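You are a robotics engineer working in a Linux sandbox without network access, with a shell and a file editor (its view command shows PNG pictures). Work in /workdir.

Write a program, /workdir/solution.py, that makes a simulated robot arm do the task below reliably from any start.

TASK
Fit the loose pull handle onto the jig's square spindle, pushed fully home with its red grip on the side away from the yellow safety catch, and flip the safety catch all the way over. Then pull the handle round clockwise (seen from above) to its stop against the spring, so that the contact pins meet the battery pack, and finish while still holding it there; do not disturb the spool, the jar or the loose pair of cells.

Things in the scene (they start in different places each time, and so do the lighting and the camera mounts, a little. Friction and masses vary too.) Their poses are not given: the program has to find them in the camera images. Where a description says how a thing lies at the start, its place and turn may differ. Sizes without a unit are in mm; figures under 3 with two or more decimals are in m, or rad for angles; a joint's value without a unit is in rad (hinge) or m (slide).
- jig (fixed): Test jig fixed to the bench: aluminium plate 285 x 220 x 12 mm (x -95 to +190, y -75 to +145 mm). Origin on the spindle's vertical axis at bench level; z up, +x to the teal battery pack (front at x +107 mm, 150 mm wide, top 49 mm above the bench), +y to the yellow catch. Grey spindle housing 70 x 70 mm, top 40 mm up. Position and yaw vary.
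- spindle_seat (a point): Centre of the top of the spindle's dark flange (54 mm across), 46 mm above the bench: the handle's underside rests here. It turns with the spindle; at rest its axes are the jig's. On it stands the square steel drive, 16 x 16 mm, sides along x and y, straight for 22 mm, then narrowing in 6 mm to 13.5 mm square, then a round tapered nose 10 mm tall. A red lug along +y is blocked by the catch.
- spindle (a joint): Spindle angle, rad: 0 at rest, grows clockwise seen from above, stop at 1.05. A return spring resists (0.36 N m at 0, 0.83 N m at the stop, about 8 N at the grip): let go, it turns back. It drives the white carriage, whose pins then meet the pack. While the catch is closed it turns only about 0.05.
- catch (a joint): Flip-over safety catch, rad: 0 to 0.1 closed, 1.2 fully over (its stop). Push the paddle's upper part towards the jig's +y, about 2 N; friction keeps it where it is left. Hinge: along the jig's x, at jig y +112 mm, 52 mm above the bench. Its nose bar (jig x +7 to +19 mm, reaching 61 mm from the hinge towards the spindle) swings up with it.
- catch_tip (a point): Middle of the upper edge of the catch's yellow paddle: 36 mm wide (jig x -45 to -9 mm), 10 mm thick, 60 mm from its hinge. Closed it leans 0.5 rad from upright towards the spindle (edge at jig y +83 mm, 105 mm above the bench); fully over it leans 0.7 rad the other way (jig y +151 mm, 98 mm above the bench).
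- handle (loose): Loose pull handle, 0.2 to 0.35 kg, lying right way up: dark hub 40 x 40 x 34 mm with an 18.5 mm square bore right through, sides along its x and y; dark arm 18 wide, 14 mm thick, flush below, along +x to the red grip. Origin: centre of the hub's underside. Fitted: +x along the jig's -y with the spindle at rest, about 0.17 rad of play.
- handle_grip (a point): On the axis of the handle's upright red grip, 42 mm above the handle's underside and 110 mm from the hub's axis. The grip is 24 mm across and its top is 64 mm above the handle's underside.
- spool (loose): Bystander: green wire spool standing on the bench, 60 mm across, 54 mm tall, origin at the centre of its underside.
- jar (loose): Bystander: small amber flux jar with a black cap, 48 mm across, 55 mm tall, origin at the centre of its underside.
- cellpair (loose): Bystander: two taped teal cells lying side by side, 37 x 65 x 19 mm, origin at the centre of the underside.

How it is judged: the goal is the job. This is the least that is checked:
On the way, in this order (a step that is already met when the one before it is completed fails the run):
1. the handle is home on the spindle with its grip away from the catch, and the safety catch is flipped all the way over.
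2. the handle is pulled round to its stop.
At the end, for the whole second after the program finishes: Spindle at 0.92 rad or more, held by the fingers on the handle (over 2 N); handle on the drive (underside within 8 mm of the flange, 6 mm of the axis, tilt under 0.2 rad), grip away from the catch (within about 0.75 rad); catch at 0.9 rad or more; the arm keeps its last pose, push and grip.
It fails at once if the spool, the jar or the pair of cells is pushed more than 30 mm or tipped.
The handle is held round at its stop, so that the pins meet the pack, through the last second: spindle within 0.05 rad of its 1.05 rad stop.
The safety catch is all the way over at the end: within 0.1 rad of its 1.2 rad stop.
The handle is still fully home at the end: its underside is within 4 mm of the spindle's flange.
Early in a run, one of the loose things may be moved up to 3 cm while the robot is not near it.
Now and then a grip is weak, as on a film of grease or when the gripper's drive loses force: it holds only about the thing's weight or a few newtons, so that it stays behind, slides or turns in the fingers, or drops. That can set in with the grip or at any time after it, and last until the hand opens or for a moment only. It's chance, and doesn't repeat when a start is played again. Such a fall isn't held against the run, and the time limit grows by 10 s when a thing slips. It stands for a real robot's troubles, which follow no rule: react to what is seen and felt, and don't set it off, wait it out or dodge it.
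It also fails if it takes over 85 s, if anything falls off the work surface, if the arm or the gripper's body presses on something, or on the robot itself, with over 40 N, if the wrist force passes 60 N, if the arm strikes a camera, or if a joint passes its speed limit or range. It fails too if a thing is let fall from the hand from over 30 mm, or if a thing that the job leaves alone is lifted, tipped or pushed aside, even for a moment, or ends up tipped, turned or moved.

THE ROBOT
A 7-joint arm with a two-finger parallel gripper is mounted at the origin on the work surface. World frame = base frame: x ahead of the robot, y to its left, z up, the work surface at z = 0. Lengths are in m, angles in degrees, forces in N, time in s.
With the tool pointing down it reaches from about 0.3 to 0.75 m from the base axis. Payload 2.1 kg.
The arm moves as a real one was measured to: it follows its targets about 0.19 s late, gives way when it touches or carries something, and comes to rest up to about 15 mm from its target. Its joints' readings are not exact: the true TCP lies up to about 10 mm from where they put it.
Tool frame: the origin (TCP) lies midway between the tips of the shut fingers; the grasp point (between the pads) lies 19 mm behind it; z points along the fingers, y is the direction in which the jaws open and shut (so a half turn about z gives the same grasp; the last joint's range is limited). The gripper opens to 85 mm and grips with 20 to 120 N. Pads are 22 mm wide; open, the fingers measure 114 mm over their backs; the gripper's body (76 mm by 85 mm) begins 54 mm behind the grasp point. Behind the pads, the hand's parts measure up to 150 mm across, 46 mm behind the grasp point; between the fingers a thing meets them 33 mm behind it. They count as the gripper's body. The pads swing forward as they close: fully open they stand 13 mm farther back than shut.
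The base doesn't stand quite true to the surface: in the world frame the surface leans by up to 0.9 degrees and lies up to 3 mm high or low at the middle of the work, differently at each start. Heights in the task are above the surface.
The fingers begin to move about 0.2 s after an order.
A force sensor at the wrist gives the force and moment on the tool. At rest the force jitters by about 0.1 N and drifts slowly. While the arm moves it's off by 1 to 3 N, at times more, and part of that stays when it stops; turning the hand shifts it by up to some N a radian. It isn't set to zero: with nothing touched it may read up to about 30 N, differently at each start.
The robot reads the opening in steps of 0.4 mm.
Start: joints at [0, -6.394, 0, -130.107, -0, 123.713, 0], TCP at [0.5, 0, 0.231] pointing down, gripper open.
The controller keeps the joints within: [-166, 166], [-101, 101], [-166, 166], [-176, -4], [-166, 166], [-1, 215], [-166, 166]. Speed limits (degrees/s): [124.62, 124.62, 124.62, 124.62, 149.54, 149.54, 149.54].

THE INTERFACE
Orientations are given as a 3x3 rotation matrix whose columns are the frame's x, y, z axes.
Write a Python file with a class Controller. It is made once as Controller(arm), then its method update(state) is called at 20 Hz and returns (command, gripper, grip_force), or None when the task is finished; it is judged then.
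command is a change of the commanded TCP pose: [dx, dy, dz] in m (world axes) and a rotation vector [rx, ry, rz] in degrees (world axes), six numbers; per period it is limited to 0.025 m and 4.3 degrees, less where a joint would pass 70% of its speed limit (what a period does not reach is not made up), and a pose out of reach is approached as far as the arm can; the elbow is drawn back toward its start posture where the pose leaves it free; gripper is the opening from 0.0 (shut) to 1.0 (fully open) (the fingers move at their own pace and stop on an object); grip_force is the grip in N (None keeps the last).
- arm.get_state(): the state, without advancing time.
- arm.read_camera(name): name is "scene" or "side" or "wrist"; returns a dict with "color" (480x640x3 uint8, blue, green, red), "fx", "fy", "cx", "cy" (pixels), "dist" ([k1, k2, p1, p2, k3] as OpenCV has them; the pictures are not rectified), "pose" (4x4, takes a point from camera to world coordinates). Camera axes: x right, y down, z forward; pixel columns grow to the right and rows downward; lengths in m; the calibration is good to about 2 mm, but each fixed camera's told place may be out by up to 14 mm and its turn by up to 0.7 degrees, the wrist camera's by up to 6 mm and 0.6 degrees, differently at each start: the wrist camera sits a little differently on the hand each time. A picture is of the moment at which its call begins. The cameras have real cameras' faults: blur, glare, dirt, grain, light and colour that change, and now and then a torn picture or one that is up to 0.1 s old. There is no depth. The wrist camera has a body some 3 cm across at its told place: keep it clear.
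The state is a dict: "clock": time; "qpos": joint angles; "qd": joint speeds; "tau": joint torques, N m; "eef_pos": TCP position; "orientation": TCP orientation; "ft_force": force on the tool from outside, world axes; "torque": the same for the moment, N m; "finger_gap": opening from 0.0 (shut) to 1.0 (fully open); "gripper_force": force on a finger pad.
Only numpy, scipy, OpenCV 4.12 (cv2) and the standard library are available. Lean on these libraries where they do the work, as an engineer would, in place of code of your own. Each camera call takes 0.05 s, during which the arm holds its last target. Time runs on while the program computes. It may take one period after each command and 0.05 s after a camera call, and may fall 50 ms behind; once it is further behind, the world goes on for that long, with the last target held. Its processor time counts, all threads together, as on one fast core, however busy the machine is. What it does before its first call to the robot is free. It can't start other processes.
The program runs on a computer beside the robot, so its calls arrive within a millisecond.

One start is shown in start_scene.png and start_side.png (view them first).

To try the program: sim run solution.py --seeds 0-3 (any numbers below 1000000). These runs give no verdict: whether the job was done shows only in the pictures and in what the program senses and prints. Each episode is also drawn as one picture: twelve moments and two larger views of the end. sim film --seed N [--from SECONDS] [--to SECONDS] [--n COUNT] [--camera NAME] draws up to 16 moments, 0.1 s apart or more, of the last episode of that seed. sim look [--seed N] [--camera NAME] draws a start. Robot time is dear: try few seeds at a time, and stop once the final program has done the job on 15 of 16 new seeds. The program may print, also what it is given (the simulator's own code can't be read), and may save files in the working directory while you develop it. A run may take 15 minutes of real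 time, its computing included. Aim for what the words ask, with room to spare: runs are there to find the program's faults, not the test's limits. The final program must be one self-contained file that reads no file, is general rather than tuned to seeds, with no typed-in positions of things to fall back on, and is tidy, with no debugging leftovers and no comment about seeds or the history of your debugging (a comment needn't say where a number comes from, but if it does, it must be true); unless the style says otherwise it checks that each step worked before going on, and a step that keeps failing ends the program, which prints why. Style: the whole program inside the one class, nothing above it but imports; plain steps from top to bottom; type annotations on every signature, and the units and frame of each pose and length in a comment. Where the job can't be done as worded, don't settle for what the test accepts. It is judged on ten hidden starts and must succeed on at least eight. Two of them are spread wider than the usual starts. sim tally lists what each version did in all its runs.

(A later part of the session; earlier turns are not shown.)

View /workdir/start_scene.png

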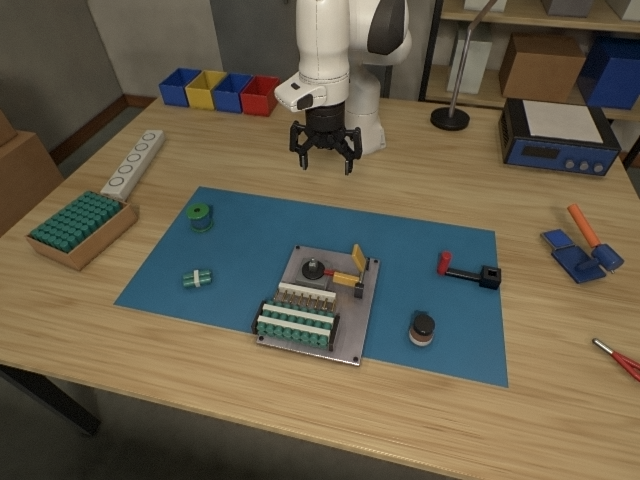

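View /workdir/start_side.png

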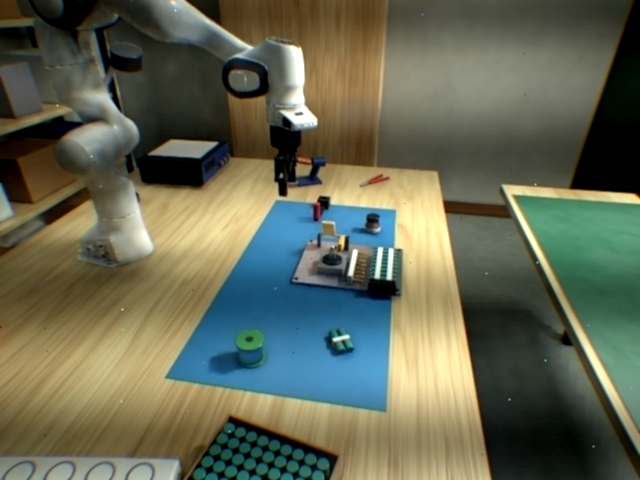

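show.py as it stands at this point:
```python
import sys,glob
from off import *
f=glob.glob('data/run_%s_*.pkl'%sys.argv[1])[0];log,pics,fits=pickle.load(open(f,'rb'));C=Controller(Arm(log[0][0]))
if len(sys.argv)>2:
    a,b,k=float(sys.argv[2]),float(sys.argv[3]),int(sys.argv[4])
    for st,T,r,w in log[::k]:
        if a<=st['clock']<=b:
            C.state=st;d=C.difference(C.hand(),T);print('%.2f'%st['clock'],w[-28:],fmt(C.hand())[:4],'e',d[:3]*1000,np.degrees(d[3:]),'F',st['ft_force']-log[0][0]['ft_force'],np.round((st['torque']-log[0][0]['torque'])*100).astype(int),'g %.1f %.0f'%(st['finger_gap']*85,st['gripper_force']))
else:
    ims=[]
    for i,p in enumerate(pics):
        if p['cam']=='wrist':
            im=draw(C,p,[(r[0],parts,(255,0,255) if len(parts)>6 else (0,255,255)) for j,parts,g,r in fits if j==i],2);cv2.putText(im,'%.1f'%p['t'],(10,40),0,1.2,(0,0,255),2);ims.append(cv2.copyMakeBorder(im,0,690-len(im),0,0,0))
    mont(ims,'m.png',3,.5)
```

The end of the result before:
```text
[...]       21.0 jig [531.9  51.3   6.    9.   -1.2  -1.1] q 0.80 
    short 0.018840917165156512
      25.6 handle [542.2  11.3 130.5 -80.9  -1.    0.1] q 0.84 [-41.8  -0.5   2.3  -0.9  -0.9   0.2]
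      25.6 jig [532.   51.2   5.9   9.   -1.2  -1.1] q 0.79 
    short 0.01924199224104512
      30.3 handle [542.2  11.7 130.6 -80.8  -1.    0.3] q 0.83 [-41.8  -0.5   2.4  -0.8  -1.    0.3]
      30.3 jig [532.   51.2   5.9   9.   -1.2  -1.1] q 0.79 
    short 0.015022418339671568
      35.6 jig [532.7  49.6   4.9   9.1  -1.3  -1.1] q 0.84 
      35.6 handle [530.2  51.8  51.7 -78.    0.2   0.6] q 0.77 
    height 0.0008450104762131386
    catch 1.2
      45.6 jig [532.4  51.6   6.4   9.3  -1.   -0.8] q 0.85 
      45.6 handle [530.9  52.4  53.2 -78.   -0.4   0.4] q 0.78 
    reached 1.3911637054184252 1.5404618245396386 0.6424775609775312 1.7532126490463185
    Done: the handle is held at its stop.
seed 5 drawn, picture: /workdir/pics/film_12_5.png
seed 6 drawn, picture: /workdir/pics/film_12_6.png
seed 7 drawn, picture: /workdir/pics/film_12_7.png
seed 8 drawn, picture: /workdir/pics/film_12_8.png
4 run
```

```bash
cd /workdir; python3 show.py s8; python3 show.py s8 18 20.2 2| cut -c1-6,30-; python3 show.py s8 22.5 24.8 2| cut -c1-6,30-; python3 show.py s8 31.5 35 2| cut -c1-6,30-; echo; python3 show.py s6 19.5 23 3 | cut -c1-6,30-; python3 show.py s6 38 45 4 | cut -c1-6,16-; echo; python3 show.py s5 37.5 45 4 | cut -c1-6,16-
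```

View /workdir/m.png

```text
18.02 /push [536.1  13.  109.7 -80.2] e [-1.6  1.3 10.6] [ 0.2 -0.  -0.1] F [-1.1  4.1 -2.1] [ 12 -20   6] g 15.3 92
18.12 /push [536.2  12.4 105.4 -80.2] e [-1.6  0.7  9.3] [ 0.1 -0.1 -0.1] F [-1.2  3.9 -2.4] [ 11 -20   5] g 15.3 92
18.23 /push [536.7  11.6 100.9 -80.3] e [-1.2 -0.   7.7] [ 0.1 -0.2 -0.2] F [-0.8  3.4 -2.7] [ 11 -22   6] g 15.3 92
18.32 /push [537.3  11.1  96.9 -80.3] e [-0.7 -0.4  6.8] [ 0.1 -0.3 -0.2] F [-0.7  3.8 -2.8] [ 10 -21   6] g 15.3 92
18.43 /push [537.7  11.2  93.9 -80.3] e [-0.4 -0.3  6.7] [ 0.  -0.3 -0.2] F [-0.9  3.5 -2.4] [ 10 -22   7] g 15.3 92
18.52 /push [537.9  11.6  91.5 -80.3] e [-0.2  0.2  7.4] [ 0.  -0.3 -0.2] F [-1.3  3.9 -2.3] [ 12 -21   7] g 15.3 92
18.62 /push [538.1  11.9  89.4 -80.2] e [-0.1  0.5  8.2] [ 0.1 -0.3 -0.1] F [-0.5  4.  -2.4] [ 13 -23   6] g 15.3 92
18.73 /push [538.1  11.9  86.8 -80.2] e [-0.1  0.5  8.6] [ 0.  -0.3 -0.1] F [-0.9  3.7 -2.3] [ 12 -21   7] g 15.3 92
18.82 /push [538.   11.5  83.6 -80.3] e [-0.3  0.1  8.5] [ 0.  -0.3 -0.2] F [-0.7  4.1 -2.2] [ 13 -20   6] g 15.3 92
18.93 /push [538.   11.1  80.1 -80.3] e [-0.4 -0.2  7.9] [ 0.  -0.3 -0.2] F [-1.1  4.3 -2.6] [ 11 -21   7] g 15.3 92
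19.02 /push [538.2  10.9  76.8 -80.3] e [-0.2 -0.3  7.7] [-0.  -0.3 -0.2] F [-2.5  3.2  3.8] [43 22 14] g 15.3 93
19.12 /push [539.2  11.2  76.9 -80.3] e [ 0.7 -0.1 10.8] [ 0.  -0.5 -0.2] F [-2.8  3.2  3.5] [21 27 15] g 15.3 93
19.23 /push [539.2  11.1  76.9 -80.3] e [ 0.7 -0.  13.7] [ 0.1 -0.5 -0.2] F [-2.3  3.3  3.8] [29 24 13] g 15.3 93
19.32 /push [539.2  11.1  76.3 -80.3] e [ 0.6 -0.  16.2] [ 0.1 -0.5 -0.2] F [-2.9  3.2  6.8] [44 49 15] g 15.3 94
19.43 relax [539.2  11.1  75.7 -80.3] e [ 0.  -0.  -0.3] [ 0. -0. -0.] F [-4.4  3.2 10.8] [57 79 21] g 15.3 94
19.52 /move [538.3  12.1  73.6 -80.2] e [-0.9  1.  -4.6] [0.  0.  0.1] F [-0.2  4.7 -0.9] [ 32 -21   8] g 15.3 93
19.62 /move [536.4  12.9  69.8 -80.2] e [ -2.8   1.8 -19.2] [0.1 0.4 0.2] F [-1.8  4.9 -3.3] [ 17 -12   6] g 15.3 92
19.73 /move [536.7  12.3  70.3 -80.3] e [ -2.5   1.2 -38.3] [0.1 0.3 0.1] F [-1.2  4.5 -3. ] [ 15 -20   6] g 15.3 92
19.82 /move [538.7  12.3  75.5 -80.3] e [ -0.6   1.2 -48.3] [ 0.2 -0.1  0. ] F [-2.5  4.  -4.1] [ 4  5 14] g 15.3 92
19.93 /move [540.8  12.4  88.8 -80.3] e [  1.5   1.3 -41.5] [ 0.3 -0.2  0. ] F [-0.6  4.1 -3.5] [ 11 -19   6] g 15.3 92
20.02 /move [542.9  12.2 108.7 -80.3] e [  2.4   8.4 -21.6] [ 0.4 -0.7  0. ] F [ 0.1  4.2 -1.6] [ 10 -23   7] g 15.3 92
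20.12 /move [543.4  11.4 127.3 -80.2] e [-0.2 24.9 -3. ] [ 0.5 -1.7 -0. ] F [-0.5  4.7 -0.5] [ 16 -26   6] g 15.3 92
22.57 /push [534.1  12.3 110.3 -80.1] e [-3.4  0.6 11.7] [-0.  -0.7  0. ] F [-0.9  3.9 -2.3] [ 11 -17   6] g 15.3 92
22.68 /push [534.8  12.3 106.2 -80.1] e [-2.8  0.6 10.6] [-0.  -0.9  0. ] F [-0.9  4.1 -2.2] [ 12 -18   6] g 15.3 92
22.77 /push [535.7  12.2 101.6 -80.1] e [-2.   0.6  9. ] [-0. -1.  0.] F [-1.1  3.1 -2.5] [ 11 -18   6] g 15.3 92
22.88 /push [536.3  12.2  97.3 -80.1] e [-1.4  0.6  7.7] [-0.  -1.1  0. ] F [-1.2  4.2 -3.1] [ 11 -18   6] g 15.3 92
22.98 /push [536.8  12.1  93.8 -80.2] e [-1.1  0.6  7.2] [-0.  -1.1 -0. ] F [-0.9  4.1 -2.8] [ 12 -18   5] g 15.3 92
23.07 /push [537.1  11.9  91.1 -80.2] e [-0.8  0.4  7.5] [-0.1 -1.2 -0. ] F [-1.2  3.9 -2.3] [ 13 -18   6] g 15.3 92
23.18 /push [537.5  11.7  88.8 -80.2] e [-0.5  0.2  8.2] [-0.1 -1.2 -0.1] F [-1.3  3.8 -2.5] [ 11 -18   7] g 15.3 92
23.27 /push [537.7  11.5  86.3 -80.2] e [-0.3  0.1  8.7] [-0.1 -1.2 -0.1] F [-1.1  4.  -2. ] [ 11 -18   6] g 15.3 92
23.38 /push [537.8  11.4  83.3 -80.2] e [-0.3  0.1  8.7] [-0.1 -1.2 -0.1] F [-1.4  3.8 -2.6] [ 11 -17   6] g 15.3 92
23.48 /push [537.7  11.4  79.8 -80.2] e [-0.5  0.1  8.2] [-0.1 -1.2 -0.1] F [-0.9  4.2 -2.2] [ 11 -15   7] g 15.3 92
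23.57 /push [537.7  11.4  76.3 -80.2] e [-0.6  0.2  7.7] [-0.1 -1.2 -0.1] F [-1.3  5.6 -1.7] [ 60 -10   8] g 15.3 92
23.68 /push [537.9  11.4  74.  -80.2] e [-0.4  0.2  8.3] [-0.1 -1.2 -0.1] F [-3.   5.2  4.2] [87 41 17] g 15.3 93
23.77 /push [538.5  11.5  74.2 -80.2] e [ 0.1  0.4 11.5] [-0.1 -1.4 -0.1] F [-2.8  5.9  3.7] [99 39 18] g 15.3 93
23.88 /push [538.6  11.5  74.  -80.2] e [ 0.1  0.4 14.4] [-0.1 -1.4 -0.1] F [-3.3  5.4  4.3] [97 45 18] g 15.3 93
23.98 relax [538.6  11.5  73.5 -80.2] e [0. 0. 0.] [0. 0. 0.] F [-4.3  5.2  8.3] [105  75  23] g 15.3 94
24.07 relax [537.9  12.1  71.6 -80.2] e [-0.7  0.6 -1.9] [0. 0. 0.] F [-1.4  4.7 -1.6] [ 36 -14   7] g 15.3 93
24.18 /move [536.1  12.1  65.5 -80.2] e [ -2.6   0.5 -14.8] [-0.   0.3  0. ] F [-0.7  3.7 -3.9] [ 21 -50  -4] g 15.3 93
24.27 /move [536.3  12.1  64.8 -80.2] e [ -2.3   0.5 -31.4] [-0.   0.3  0. ] F [-1.5  4.  -3.4] [20 -8  7] g 15.3 92
24.38 /move [538.2  12.3  69.2 -80.1] e [ -0.5   0.8 -47.5] [ 0.  -0.1  0.1] F [-1.9  4.9 -4.3] [ 27 -13   7] g 15.3 92
24.48 /move [538.9  12.3  80.4 -80.2] e [  0.3   0.8 -47.7] [ 0.  -0.1  0. ] F [-1.   3.8 -4. ] [14 -9  7] g 15.3 92
24.57 /move [541.1  12.1  99.8 -80.2] e [  2.    3.  -30.5] [ 0.1 -0.3 -0. ] F [-1.   4.1 -4.3] [ 13 -16   7] g 15.3 92
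24.68 /move [542.9  11.8 120.9 -80.3] e [ 1.4 15.2 -9.4] [ 0.1 -1.5 -0.1] F [-0.1  4.  -1.7] [ 13 -22   7] g 15.3 92
24.77 /move [541.8  10.4 135.  -80.4] e [-3.  31.2  4.7] [ 0.1 -2.7 -0.3] F [-2.1  4.  -0.7] [ 22 -20   7] g 15.3 92
31.57 /push [535.1  12.3 116.5 -80.2] e [-2.1  0.5 10.4] [ 0.3 -0.2 -0. ] F [-0.2  3.8 -2.5] [ 11 -23   7] g 15.3 92
31.68 /push [534.3  12.3 114.6 -80.2] e [-3.   0.6 11.5] [ 0.3 -0.4 -0. ] F [-1.   4.2 -2.1] [ 11 -21   7] g 15.3 92
31.77 /push [533.9  12.2 112.1 -80.2] e [-3.4  0.6 12. ] [ 0.3 -0.6 -0.1] F [-0.9  3.7 -2.1] [ 10 -18   6] g 15.3 92
31.88 /push [534.4  12.2 108.4 -80.3] e [-3.   0.6 11.3] [ 0.3 -0.8 -0.1] F [-1.3  3.7 -2.2] [ 11 -20   7] g 15.3 92
31.98 /push [535.1  12.1 103.9 -80.3] e [-2.3  0.5  9.8] [ 0.3 -1.  -0.1] F [-0.9  4.4 -2.8] [ 11 -19   6] g 15.3 92
32.08 /push [535.8  11.8  99.3 -80.3] e [-1.7  0.3  8.2] [ 0.3 -1.1 -0.1] F [-0.6  3.9 -2.7] [ 10 -18   6] g 15.3 92
32.17 /push [536.4  11.6  95.4 -80.3] e [-1.2  0.1  7.2] [ 0.3 -1.1 -0.1] F [-1.   3.8 -2.8] [ 11 -19   7] g 15.3 92
32.27 /push [536.8  11.5  92.3 -80.4] e [-0.9  0.   7.2] [ 0.3 -1.2 -0.2] F [-0.6  3.5 -2.6] [ 10 -18   6] g 15.3 92
32.38 /push [537.1  11.4  89.9 -80.4] e [-0.6  0.1  7.8] [ 0.3 -1.2 -0.2] F [-1.   3.9 -2.1] [ 11 -19   6] g 15.3 92
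32.48 /push [537.4  11.5  87.6 -80.4] e [-0.4  0.1  8.5] [ 0.3 -1.2 -0.2] F [-1.2  3.9 -2.5] [ 10 -17   6] g 15.3 92
32.58 /push [537.6  11.4  84.9 -80.4] e [-0.3  0.1  8.8] [ 0.3 -1.2 -0.2] F [-1.   4.2 -2.7] [ 10 -19   7] g 15.3 92
32.67 /push [537.5  11.3  81.6 -80.4] e [-0.4  0.1  8.5] [ 0.3 -1.2 -0.2] F [-1.2  4.2 -1.8] [ 10 -19   7] g 15.3 92
32.77 /push [537.5  11.2  78.  -80.4] e [-0.5  0.   7.9] [ 0.3 -1.2 -0.2] F [-0.5  3.  -2.3] [ 10 -17   7] g 15.3 92
32.88 /push [537.5  11.4  74.7 -80.4] e [-0.6  0.3  7.6] [ 0.3 -1.2 -0.2] F [-1.3  4.3 -1.4] [41 -8  8] g 15.3 93
32.98 /push [538.1  11.4  73.7 -80.4] e [-0.   0.3  9.6] [ 0.3 -1.3 -0.2] F [-2.6  5.1  4.3] [86 30 17] g 15.3 93
33.08 /push [538.4  11.4  73.8 -80.4] e [ 0.2  0.4 12.7] [ 0.3 -1.4 -0.2] F [-3.1  5.8  3.5] [93 39 18] g 15.3 93
33.17 /push [538.4  11.4  73.5 -80.4] e [ 0.1  0.5 15.4] [ 0.3 -1.4 -0.2] F [-3.5  5.4  5.8] [95 51 19] g 15.3 93
33.27 relax [538.5  11.4  72.9 -80.4] e [0. 0. 0.] [0. 0. 0.] F [-4.6  4.7  9.3] [104  86  24] g 15.3 94
33.38 relax [537.5  12.2  68.7 -80.3] e [-1.   0.7 -4.2] [0.  0.1 0. ] F [-1.   4.9 -1.9] [ 18 -23   8] g 15.3 92
33.48 /wait [535.9  12.1  61.5 -80.3] e [ -2.6   0.6 -11.4] [0.  0.3 0. ] F [ 1.2  4.3 -3.9] [ 19 -78   0] g 15.3 92
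33.58 /wait [536.1  12.1  61.1 -80.3] e [ -2.4   0.6 -11.8] [0.  0.3 0. ] F [-1.3  4.  -2.4] [  9 -14   7] g 15.3 92
33.67 /wait [536.5  12.1  61.8 -80.3] e [ -2.    0.6 -11.1] [0.  0.2 0. ] F [-0.8  3.8 -0.2] [ 15 -23   7] g 21.3 0
33.77 /wait [537.4  12.1  63.7 -80.3] e [-1.   0.7 -9.2] [0. 0. 0.] F [-1.2  3.6  0.1] [ 16 -16   7] g 35.9 0
33.88 /wait [538.4  12.1  65.7 -80.3] e [-0.1  0.7 -7.2] [ 0.  -0.2  0. ] F [-0.5  3.8  0. ] [ 15 -20   6] g 38.2 0
33.98 /move [539.   12.1  66.7 -80.3] e [ 0.5  0.7 -9.2] [ 0.  -0.3  0. ] F [-0.7  3.6  0.5] [ 16 -18   6] g 38.2 0
34.08 /move [539.1  12.1  67.  -80.3] e [  0.6   0.7 -24.4] [ 0.  -0.3  0. ] F [-1.1  3.7 -0.4] [ 16 -14   6] g 38.2 0
34.17 /move [539.4  12.1  69.4 -80.3] e [  1.    0.7 -49.8] [ 0.  -0.4  0. ] F [-1.2  3.8 -1.2] [ 16 -18   7] g 38.2 0
34.27 /move [539.2  12.1  78.7 -80.3] e [  0.7   0.7 -62.1] [ 0.  -0.2  0. ] F [-1.2  4.1 -2.9] [ 16 -13   6] g 38.2 0
34.38 /move [540.4  12.1  99.  -80.3] e [  1.9   0.7 -51. ] [-0.   0.1  0. ] F [-1.   3.4 -2.4] [ 16 -16   6] g 38.2 0
34.48 /move [542.8  12.1 126.3 -80.3] e [  3.   9. -28.] [ 0.  -0.4  0.1] F [0.7 4.2 1. ] [ 16 -23   7] g 38.2 0
34.58 /move [543.   11.7 149.4 -80.3] e [  0.2  27.8 -15. ] [ 0.1 -1.6  0.3] F [-0.8  4.1  2.4] [ 21 -24   7] g 38.2 0
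34.67 /move [539.8   7.4 161.9 -80.7] e [ -6.9  48.3 -15.4] [ 0.1 -2.4  0.1] F [-1.2  6.2  1.2] [ 34 -17   8] g 38.2 0
34.77 /move [536.3  -5.9 167.1 -81. ] e [-12.5  48.8 -17.4] [ 0.1 -2.  -0. ] F [-2.2  6.1  0.6] [ 36 -10   7] g 38.2 0
34.88 ravel [536.2 -28.4 172.7 -81.2] e [-13.   29.1 -13.1] [-0.  -1.1 -0.2] F [-2.1  4.2 -0.1] [ 16 -16   7] g 38.2 0
34.98 ravel [540.1 -50.4 180.3 -81.4] e [-9.1  7.  -5.6] [-0.1 -0.7 -0.4] F [-1.2  2.4  0.1] [ -5 -23   6] g 38.2 0

19.62 /push [536.1 -40.3  99.7  85.4] e [-0.2  0.4  8.1] [-0. -1.  0.] F [-2.7 -1.1 -1.8] [-6 -6 70] g 15.3 92
19.77 /push [536.1 -40.7  95.7  85.4] e [-0.3  0.1  8.6] [-0. -1.  0.] F [-3.  -1.5 -2.1] [-7 -6 69] g 15.3 92
19.92 /push [536.  -41.1  90.7  85.4] e [-0.4 -0.3  8.1] [-0.1 -1.   0. ] F [-3.1 -0.8 -2.2] [-7 -5 70] g 15.3 92
20.07 /push [536.1 -41.   85.4  85.4] e [-0.4 -0.2  7.4] [-0.1 -1.   0.1] F [-3.  -0.2 -2.2] [-5 -4 70] g 15.3 92
20.22 /push [536.4 -40.8  80.8  85.4] e [-0.1  0.1  7.3] [-0.1 -1.1  0.1] F [-3.1 -1.  -1.7] [-7 -5 70] g 15.3 92
20.37 /push [536.2 -40.8  76.8  85.5] e [-0.3  0.1  7.8] [-0.1 -1.   0.1] F [-3.5 -0.7 -2.4] [-7  1 69] g 15.3 92
20.52 /push [536.3 -41.1  72.7  85.5] e [-0.3 -0.2  8.1] [-0.1 -1.1  0.1] F [-3.6 -0.7 -1.9] [-7  0 70] g 15.3 92
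20.67 /push [536.3 -41.2  67.7  85.5] e [-0.3 -0.2  7.7] [-0.1 -1.1  0.2] F [-3.4 -0.9 -2. ] [-5  0 71] g 15.3 92
20.82 /push [536.3 -41.1  62.7  85.6] e [-0.3 -0.   7.2] [-0.2 -1.1  0.2] F [-3.6 -1.4 -2.1] [-5  2 71] g 15.3 92
20.97 /push [536.3 -41.   58.2  85.6] e [-0.3  0.   7.2] [-0.2 -1.   0.3] F [-3.8 -0.3 -1.7] [-4  6 70] g 15.3 92
21.12 /push [536.5 -41.1  56.   85.6] e [-0.3 -0.   9.5] [-0.2 -1.1  0.3] F [-6.6 -1.3  5.7] [  9 110  80] g 15.3 93
21.27 /push [536.4 -41.1  56.   85.6] e [-0.4  0.  13.9] [-0.2 -1.1  0.3] F [-5.9 -0.9  5.8] [15 89 77] g 15.3 93
21.42 /wait [536.4 -41.1  55.7  85.6] e [-0.4  0.  15.2] [-0.1 -1.1  0.3] F [-7.2 -0.8 10.8] [ 24 133  80] g 15.3 94
21.57 /wait [536.4 -41.2  55.6  85.7] e [-0.4  0.  15.1] [-0.1 -1.2  0.3] F [-8.2 -0.9 13.3] [ 29 157  80] g 15.3 94
21.72 /wait [537.7 -41.4  49.9  85.7] e [ 0.9 -0.2  9.3] [-0.2 -1.5  0.4] F [-3.3 -0.6  0.8] [-5 -6 69] g 35.9 0
21.87 /wait [538.4 -41.4  47.3  85.7] e [ 1.6 -0.3  6.8] [-0.2 -1.7  0.4] F [-3.6 -0.8  6.5] [ 6 20 71] g 38.2 3
22.02 /move [538.5 -41.4  47.3  85.8] e [ 1.7 -0.3 -8.9] [-0.2 -1.7  0.4] F [-5.9 -0.7  7.6] [ 4 93 72] g 38.2 4
22.17 /move [538.4 -41.4  47.6  85.8] e [  1.7  -0.3 -47.7] [-0.2 -1.6  0.4] F [-3.  -0.9  0. ] [ -5 -11  70] g 38.2 0
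22.32 /move [537.6 -41.1  56.1  85.7] e [  0.8   0.  -78.2] [-0.1 -0.6  0.4] F [-4.8 -1.1 -2.8] [-4  0 71] g 38.2 0
22.47 /move [542.6 -40.5  94.8  85.7] e [  5.8   0.6 -55.2] [ 0.2 -0.1  0.3] F [-2.2  0.3 -1.6] [ -3 -13  69] g 38.2 0
22.62 /move [545.6 -40.5 144.3  85.7] e [ 8.9  2.2 -6.6] [ 0.3 -0.9  4. ] F [-2.  -0.9  2.1] [ -4 -17  70] g 38.2 0
22.77 /move [540.  -41.8 166.3  84.3] e [ 3.6  4.6 13.2] [ 0.1 -1.2 11.8] F [-3.3 -0.9  2.8] [-3 -4 72] g 38.2 0
22.92 /move [531.6 -43.9 158.   78.4] e [-4.3  7.   2.2] [ 0.1 -0.2 16.9] F [-3.5  0.2  0.1] [-6  0 64] g 38.2 0
38.08 le/move [ 530.4 -115.6   82.4   86. ] e [-0.5 -0.5 -1.9] [-0.4  0.1  0.2] F [-2.9 -0.9  0.1] [ -3 -10  70] g 55.0 0
38.27 le/close/wait [ 530.4 -116.1   82.4   85.9] e [-0.5 -1.  -1.9] [-0.4  0.1  0.1] F [-2.7 -1.   0. ] [-4 -8 69] g 55.0 0
38.48 le/close/wait [ 530.3 -116.4   82.4   85.9] e [-0.6 -1.3 -1.9] [-0.3  0.1  0. ] F [-3.  -0.9 -0.1] [-3 -9 71] g 34.4 0
38.67 le/close/wait [ 530.4 -116.4   82.4   85.9] e [-0.5 -1.3 -1.9] [-0.3  0.1  0. ] F [-3.3 -1.   0.6] [ 0  3 73] g 22.5 59
38.88 le [ 530.4 -116.4   82.4   85.8] e [ 9.3 -2.4  1.1] [-0.3  0.2  5.2] F [-3.4 -0.6  0.4] [ 6  4 74] g 22.5 59
39.08 le [ 527.2 -116.3   81.4   83.5] e [15.8 -4.4  0.3] [-0.3  0.4  8. ] F [-6.  -0.8  4.4] [  8  75 109] g 22.5 59
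39.27 le [ 516.3 -114.4   81.7   78.3] e [14.3 -5.4  0.7] [-0.2  0.5  8. ] F [-5.6 -1.3  3. ] [-9 58 94] g 22.5 59
39.48 le [ 505.4 -111.8   82.    72.9] e [12.6 -6.6  1. ] [-0.2  0.2  7.7] F [-2.9 -2.   2.7] [-49  16  96] g 22.5 59
39.67 le [ 496.5 -108.7   81.9   67.9] e [12.5 -8.   1.1] [-0.1  0.2  7.9] F [-4.  -3.5  2. ] [-72  36 101] g 22.5 59
39.88 le [ 487.  -104.3   81.9   62.6] e [11.3 -8.9  1.2] [-0.1  0.2  7.7] F [-5.1 -3.8  2.9] [-99  45  95] g 22.5 59
40.08 le [477.7 -98.9  81.8  57.2] e [ 9.9 -9.6  1.3] [-0.   0.2  7.5] F [-3.8 -4.4  3.5] [-121   50   88] g 22.5 59
40.27 le [469.4 -93.   81.8  52. ] e [  8.8 -10.4   1.5] [0.  0.2 7.5] F [-4.4 -4.8  3.6] [-124   56   84] g 22.5 59
40.48 le [461.7 -86.5  81.9  46.9] e [  7.8 -11.3   1.7] [-0.1  0.3  7.5] F [-4.7 -4.7  3.1] [-119   63   79] g 22.5 59
40.67 le [454.7 -79.4  81.9  41.7] e [  6.7 -12.    1.8] [-0.1  0.4  7.5] F [-4.9 -4.6  4.8] [-114   69   78] g 22.5 59
40.88 le [448.2 -71.5  82.   36.6] e [  5.4 -12.6   2.1] [-0.2  0.5  7.5] F [-4.5 -4.5  4.8] [-120   81   73] g 22.5 59
41.08 le [442.5 -63.1  82.1  31.4] e [  4.1 -13.    2.3] [-0.2  0.5  7.5] F [-5.4 -4.5  4.1] [-122   93   67] g 22.5 59
41.27 le [437.5 -54.2  82.1  26.2] e [  2.7 -13.3   2.5] [-0.3  0.7  7.5] F [-5.8 -4.6  5.3] [-124  107   65] g 22.5 59
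41.48 le [433.4 -44.9  82.2  21.1] e [ 0.3 -9.5  2.6] [-0.3  0.7  5.3] F [-6.4 -4.5  4.2] [-124  120   58] g 22.5 59
41.67 le [431.1 -38.2  82.3  17.5] e [-0.9 -7.2  2.7] [-0.3  0.7  4. ] F [-5.9 -4.4  5.7] [-116  123   58] g 22.5 59
41.88 le [429.7 -33.6  82.2  15.1] e [-1.3 -6.9  2.8] [-0.4  0.8  3.9] F [-6.8 -4.3  6.1] [-112  144   58] g 22.5 59
42.08 le [428.6 -29.3  82.3  12.8] e [-1.7 -6.8  2.9] [-0.4  0.8  3.9] F [-8.2 -4.8  6.6] [-110  158   57] g 22.5 59
42.27 le [427.7 -24.8  82.3  10.5] e [-2.  -6.8  3. ] [-0.4  0.8  3.6] F [-7.9 -4.6  6.3] [-119  164   56] g 22.5 59
42.48 le [427.2 -22.   82.4   8.8] e [-2.  -8.3  3.1] [-0.5  0.8  1.9] F [-7.7 -6.3  6.6] [-155  163   72] g 22.5 59
42.67 le [427.  -20.4  82.5   8.1] e [ -2.  -11.1   3.2] [-0.6  0.8  1.2] F [-7.3 -8.8  6.5] [-214  169   69] g 22.5 59
42.88 le [426.9 -18.8  82.6   7.7] e [ -2.1 -13.9   3.4] [-0.7  0.8  0.8] F [ -7.7 -11.1   6.5] [-283  175   53] g 22.5 59
43.08 le [426.7 -17.3  82.7   7.3] e [ -2.4 -16.8   3.5] [-0.8  0.8  0.4] F [ -8. -14.   7.] [-369  185   35] g 22.5 60
43.27 le [426.6 -15.6  82.7   6.9] e [ -2.8 -19.5   3.6] [-0.9  0.7  0. ] F [ -9.1 -16.7   7.5] [-442  204   13] g 22.5 60
43.48 le/wait [426.5 -14.1  82.8   6.5] e [ -3.  -19.1   3.7] [-1.   0.7 -0.4] F [ -9.1 -20.5   7.8] [-540  217    2] g 22.5 60
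43.67 le/wait [426.4 -13.6  82.8   6.4] e [ -3.  -18.6   3.7] [-1.1  0.7 -0.5] F [ -9.1 -18.9   7.8] [-495  220   -8] g 22.5 60
43.88 le/wait [426.3 -12.6  82.8   6.1] e [ -3.1 -17.6   3.7] [-1.1  0.7 -0.8] F [ -8.9 -19.6   7.4] [-529  214  -16] g 22.5 60

37.66 le/close/wait [436.8 -47.5  81.4  82.3] e [ 1.3  0.2 -1. ] [-0.1 -0.1  0.1] F [-0.9 -1.9 -0. ] [-4 -2 35] g 55.0 0
37.86 le/close/wait [436.6 -48.7  81.4  82.2] e [ 1.1 -1.  -1. ] [-0.1 -0.1 -0. ] F [-0.8 -2.  -0.2] [-4 -3 35] g 41.9 0
38.06 le/close/wait [436.6 -49.   81.4  82.1] e [ 1.2 -1.2 -1. ] [-0.1 -0.1 -0.1] F [-1.2 -1.6  0.3] [ 6  8 38] g 22.1 59
38.26 le [436.7 -49.   81.4  82.1] e [ 8.4 -2.5  1.2] [-0.2 -0.1  3.8] F [-1.1 -2.4  0.7] [-12  10  38] g 22.1 59
38.46 le [434.9 -49.   80.6  80.4] e [16.3 -4.9  0.6] [-0.1 -0.   7.2] F [-1.6 -3.8  3.1] [-19  30  55] g 22.1 59
38.66 le [424.9 -47.7  80.3  75.6] e [15.6 -7.   0.5] [0.  0.3 7.6] F [-2.3 -4.8  3.9] [-69  31  52] g 22.1 59
38.86 le [412.7 -44.5  80.7  69.8] e [12.4 -7.9  1.1] [0.2 0.1 6.9] F [-2.2 -7.   1.7] [-137   -3   43] g 22.1 59
39.06 le [404.2 -41.1  80.6  64.8] e [12.5 -9.4  1.2] [ 0.2 -0.1  7.1] F [-1.4 -7.7  2.8] [-174   13   58] g 22.1 59
39.26 le [394.9 -36.6  80.6  59.6] e [ 11.3 -10.5   1.4] [0.2 0.  7.1] F [-1.3 -8.6  3.6] [-197   21   56] g 22.1 59
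39.46 le [385.9 -31.   80.6  54.4] e [  9.9 -11.3   1.6] [ 0.1 -0.   7. ] F [-2.4 -9.4  3.4] [-207   19   49] g 22.1 59
39.66 le [377.8 -24.9  80.6  49.3] e [  8.7 -12.3   1.7] [-0.  0.  7.] F [-1.7 -7.8  2.7] [-209   25   47] g 22.1 59
39.86 le [370.3 -18.3  80.7  44.2] e [  7.6 -13.2   1.9] [-0.2  0.1  7.1] F [-2.8 -8.3  4.3] [-205   37   44] g 22.1 59
40.06 le [363.6 -11.   80.7  39.2] e [  6.4 -14.1   2.1] [-0.5  0.1  7.3] F [-3.4 -8.5  4.8] [-197   44   41] g 22.1 59
40.26 le [357.3  -2.9  80.8  34. ] e [  5.  -14.6   2.3] [-0.6  0.1  7.3] F [-3.1 -8.9  4.7] [-213   62   36] g 22.1 59
40.46 le [351.7   5.7  80.7  28.9] e [  3.5 -15.    2.3] [-0.6  0.1  7.2] F [-5.1 -9.1  6.1] [-219   86   32] g 22.1 59
40.66 le [347.   14.8  80.7  23.7] e [  2.  -15.4   2.4] [-0.7  0.1  7.2] F [-4.  -7.4  6.3] [-217  102   28] g 22.1 59
40.86 le [343.1  24.2  80.7  18.6] e [ -0.1 -12.9   2.4] [-0.7  0.1  5.8] F [-5.4 -9.4  7.2] [-214  128   24] g 22.1 59
41.06 le [340.7  31.9  80.8  14.5] e [-1.6 -9.5  2.5] [-0.8  0.   4.1] F [-5.4 -8.5  6.8] [-202  129   20] g 22.1 59
41.26 le [339.5  36.6  80.7  11.9] e [-2.1 -9.1  2.4] [-0.8 -0.   3.8] F [-6.7 -7.8  7.3] [-191  167   22] g 22.1 60
41.46 le [338.6  41.1  80.8   9.6] e [-2.5 -8.9  2.5] [-0.8 -0.   3.7] F [-6.8 -7.5  7.1] [-190  176   20] g 22.1 60
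41.66 le [337.8  45.6  80.8   7.3] e [-2.9 -8.9  2.5] [-0.9 -0.1  3.8] F [-7.2 -7.9  6.6] [-187  178   17] g 22.1 60
41.86 le [337.3  49.4  80.9   5.3] e [-3.3 -9.5  2.6] [-0.9 -0.1  1.8] F [-6.1 -9.2  6.1] [-241  151   23] g 22.1 59
42.06 le [337.   51.1  80.9   4.6] e [ -3.5 -12.1   2.6] [-1.  -0.1  1. ] F [ -4.5 -10.7   5.2] [-283  113   18] g 22.1 59
42.26 le [336.9  52.8  80.9   4.1] e [ -3.8 -14.9   2.6] [-1.1 -0.2  0.5] F [ -4.1 -13.4   4.9] [-355  101    0] g 22.1 59
42.46 le [336.8  54.4  80.9   3.6] e [ -4.2 -17.6   2.6] [-1.1 -0.2  0.1] F [ -5.5 -16.6   5.1] [-443  131  -17] g 22.1 59
42.66 le [336.7  56.2  81.    3.1] e [ -4.8 -20.2   2.7] [-1.2 -0.2 -0.4] F [ -6.2 -19.6   5.8] [-532  153  -38] g 22.1 60
42.86 le [336.8  58.   81.2   2.6] e [ -5.5 -22.7   2.8] [-1.3 -0.3 -0.9] F [ -6.9 -22.5   5.5] [-619  173  -58] g 22.1 60
43.06 le [336.8  59.8  81.5   2.1] e [ -6.3 -25.2   3.1] [-1.3 -0.2 -1.5] F [ -6.8 -24.7   4.6] [-690  187  -77] g 22.1 60
43.26 le/wait [336.7  62.1  81.4   1.5] e [ -6.4 -23.    3. ] [-1.3  0.  -2.1] F [ -8.8 -27.5   6.9] [-770  219 -102] g 22.1 60
43.46 le/wait [336.7  62.9  81.4   1.1] e [ -6.4 -22.2   3. ] [-1.3  0.  -2.5] F [ -8.2 -28.3   6.5] [-785  210 -101] g 22.1 60
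43.66 le/wait [336.7  63.   81.5   1. ] e [ -6.4 -22.1   3.1] [-1.4  0.  -2.5] F [ -7.9 -28.4   6.5] [-787  205 -101] g 22.1 60
```

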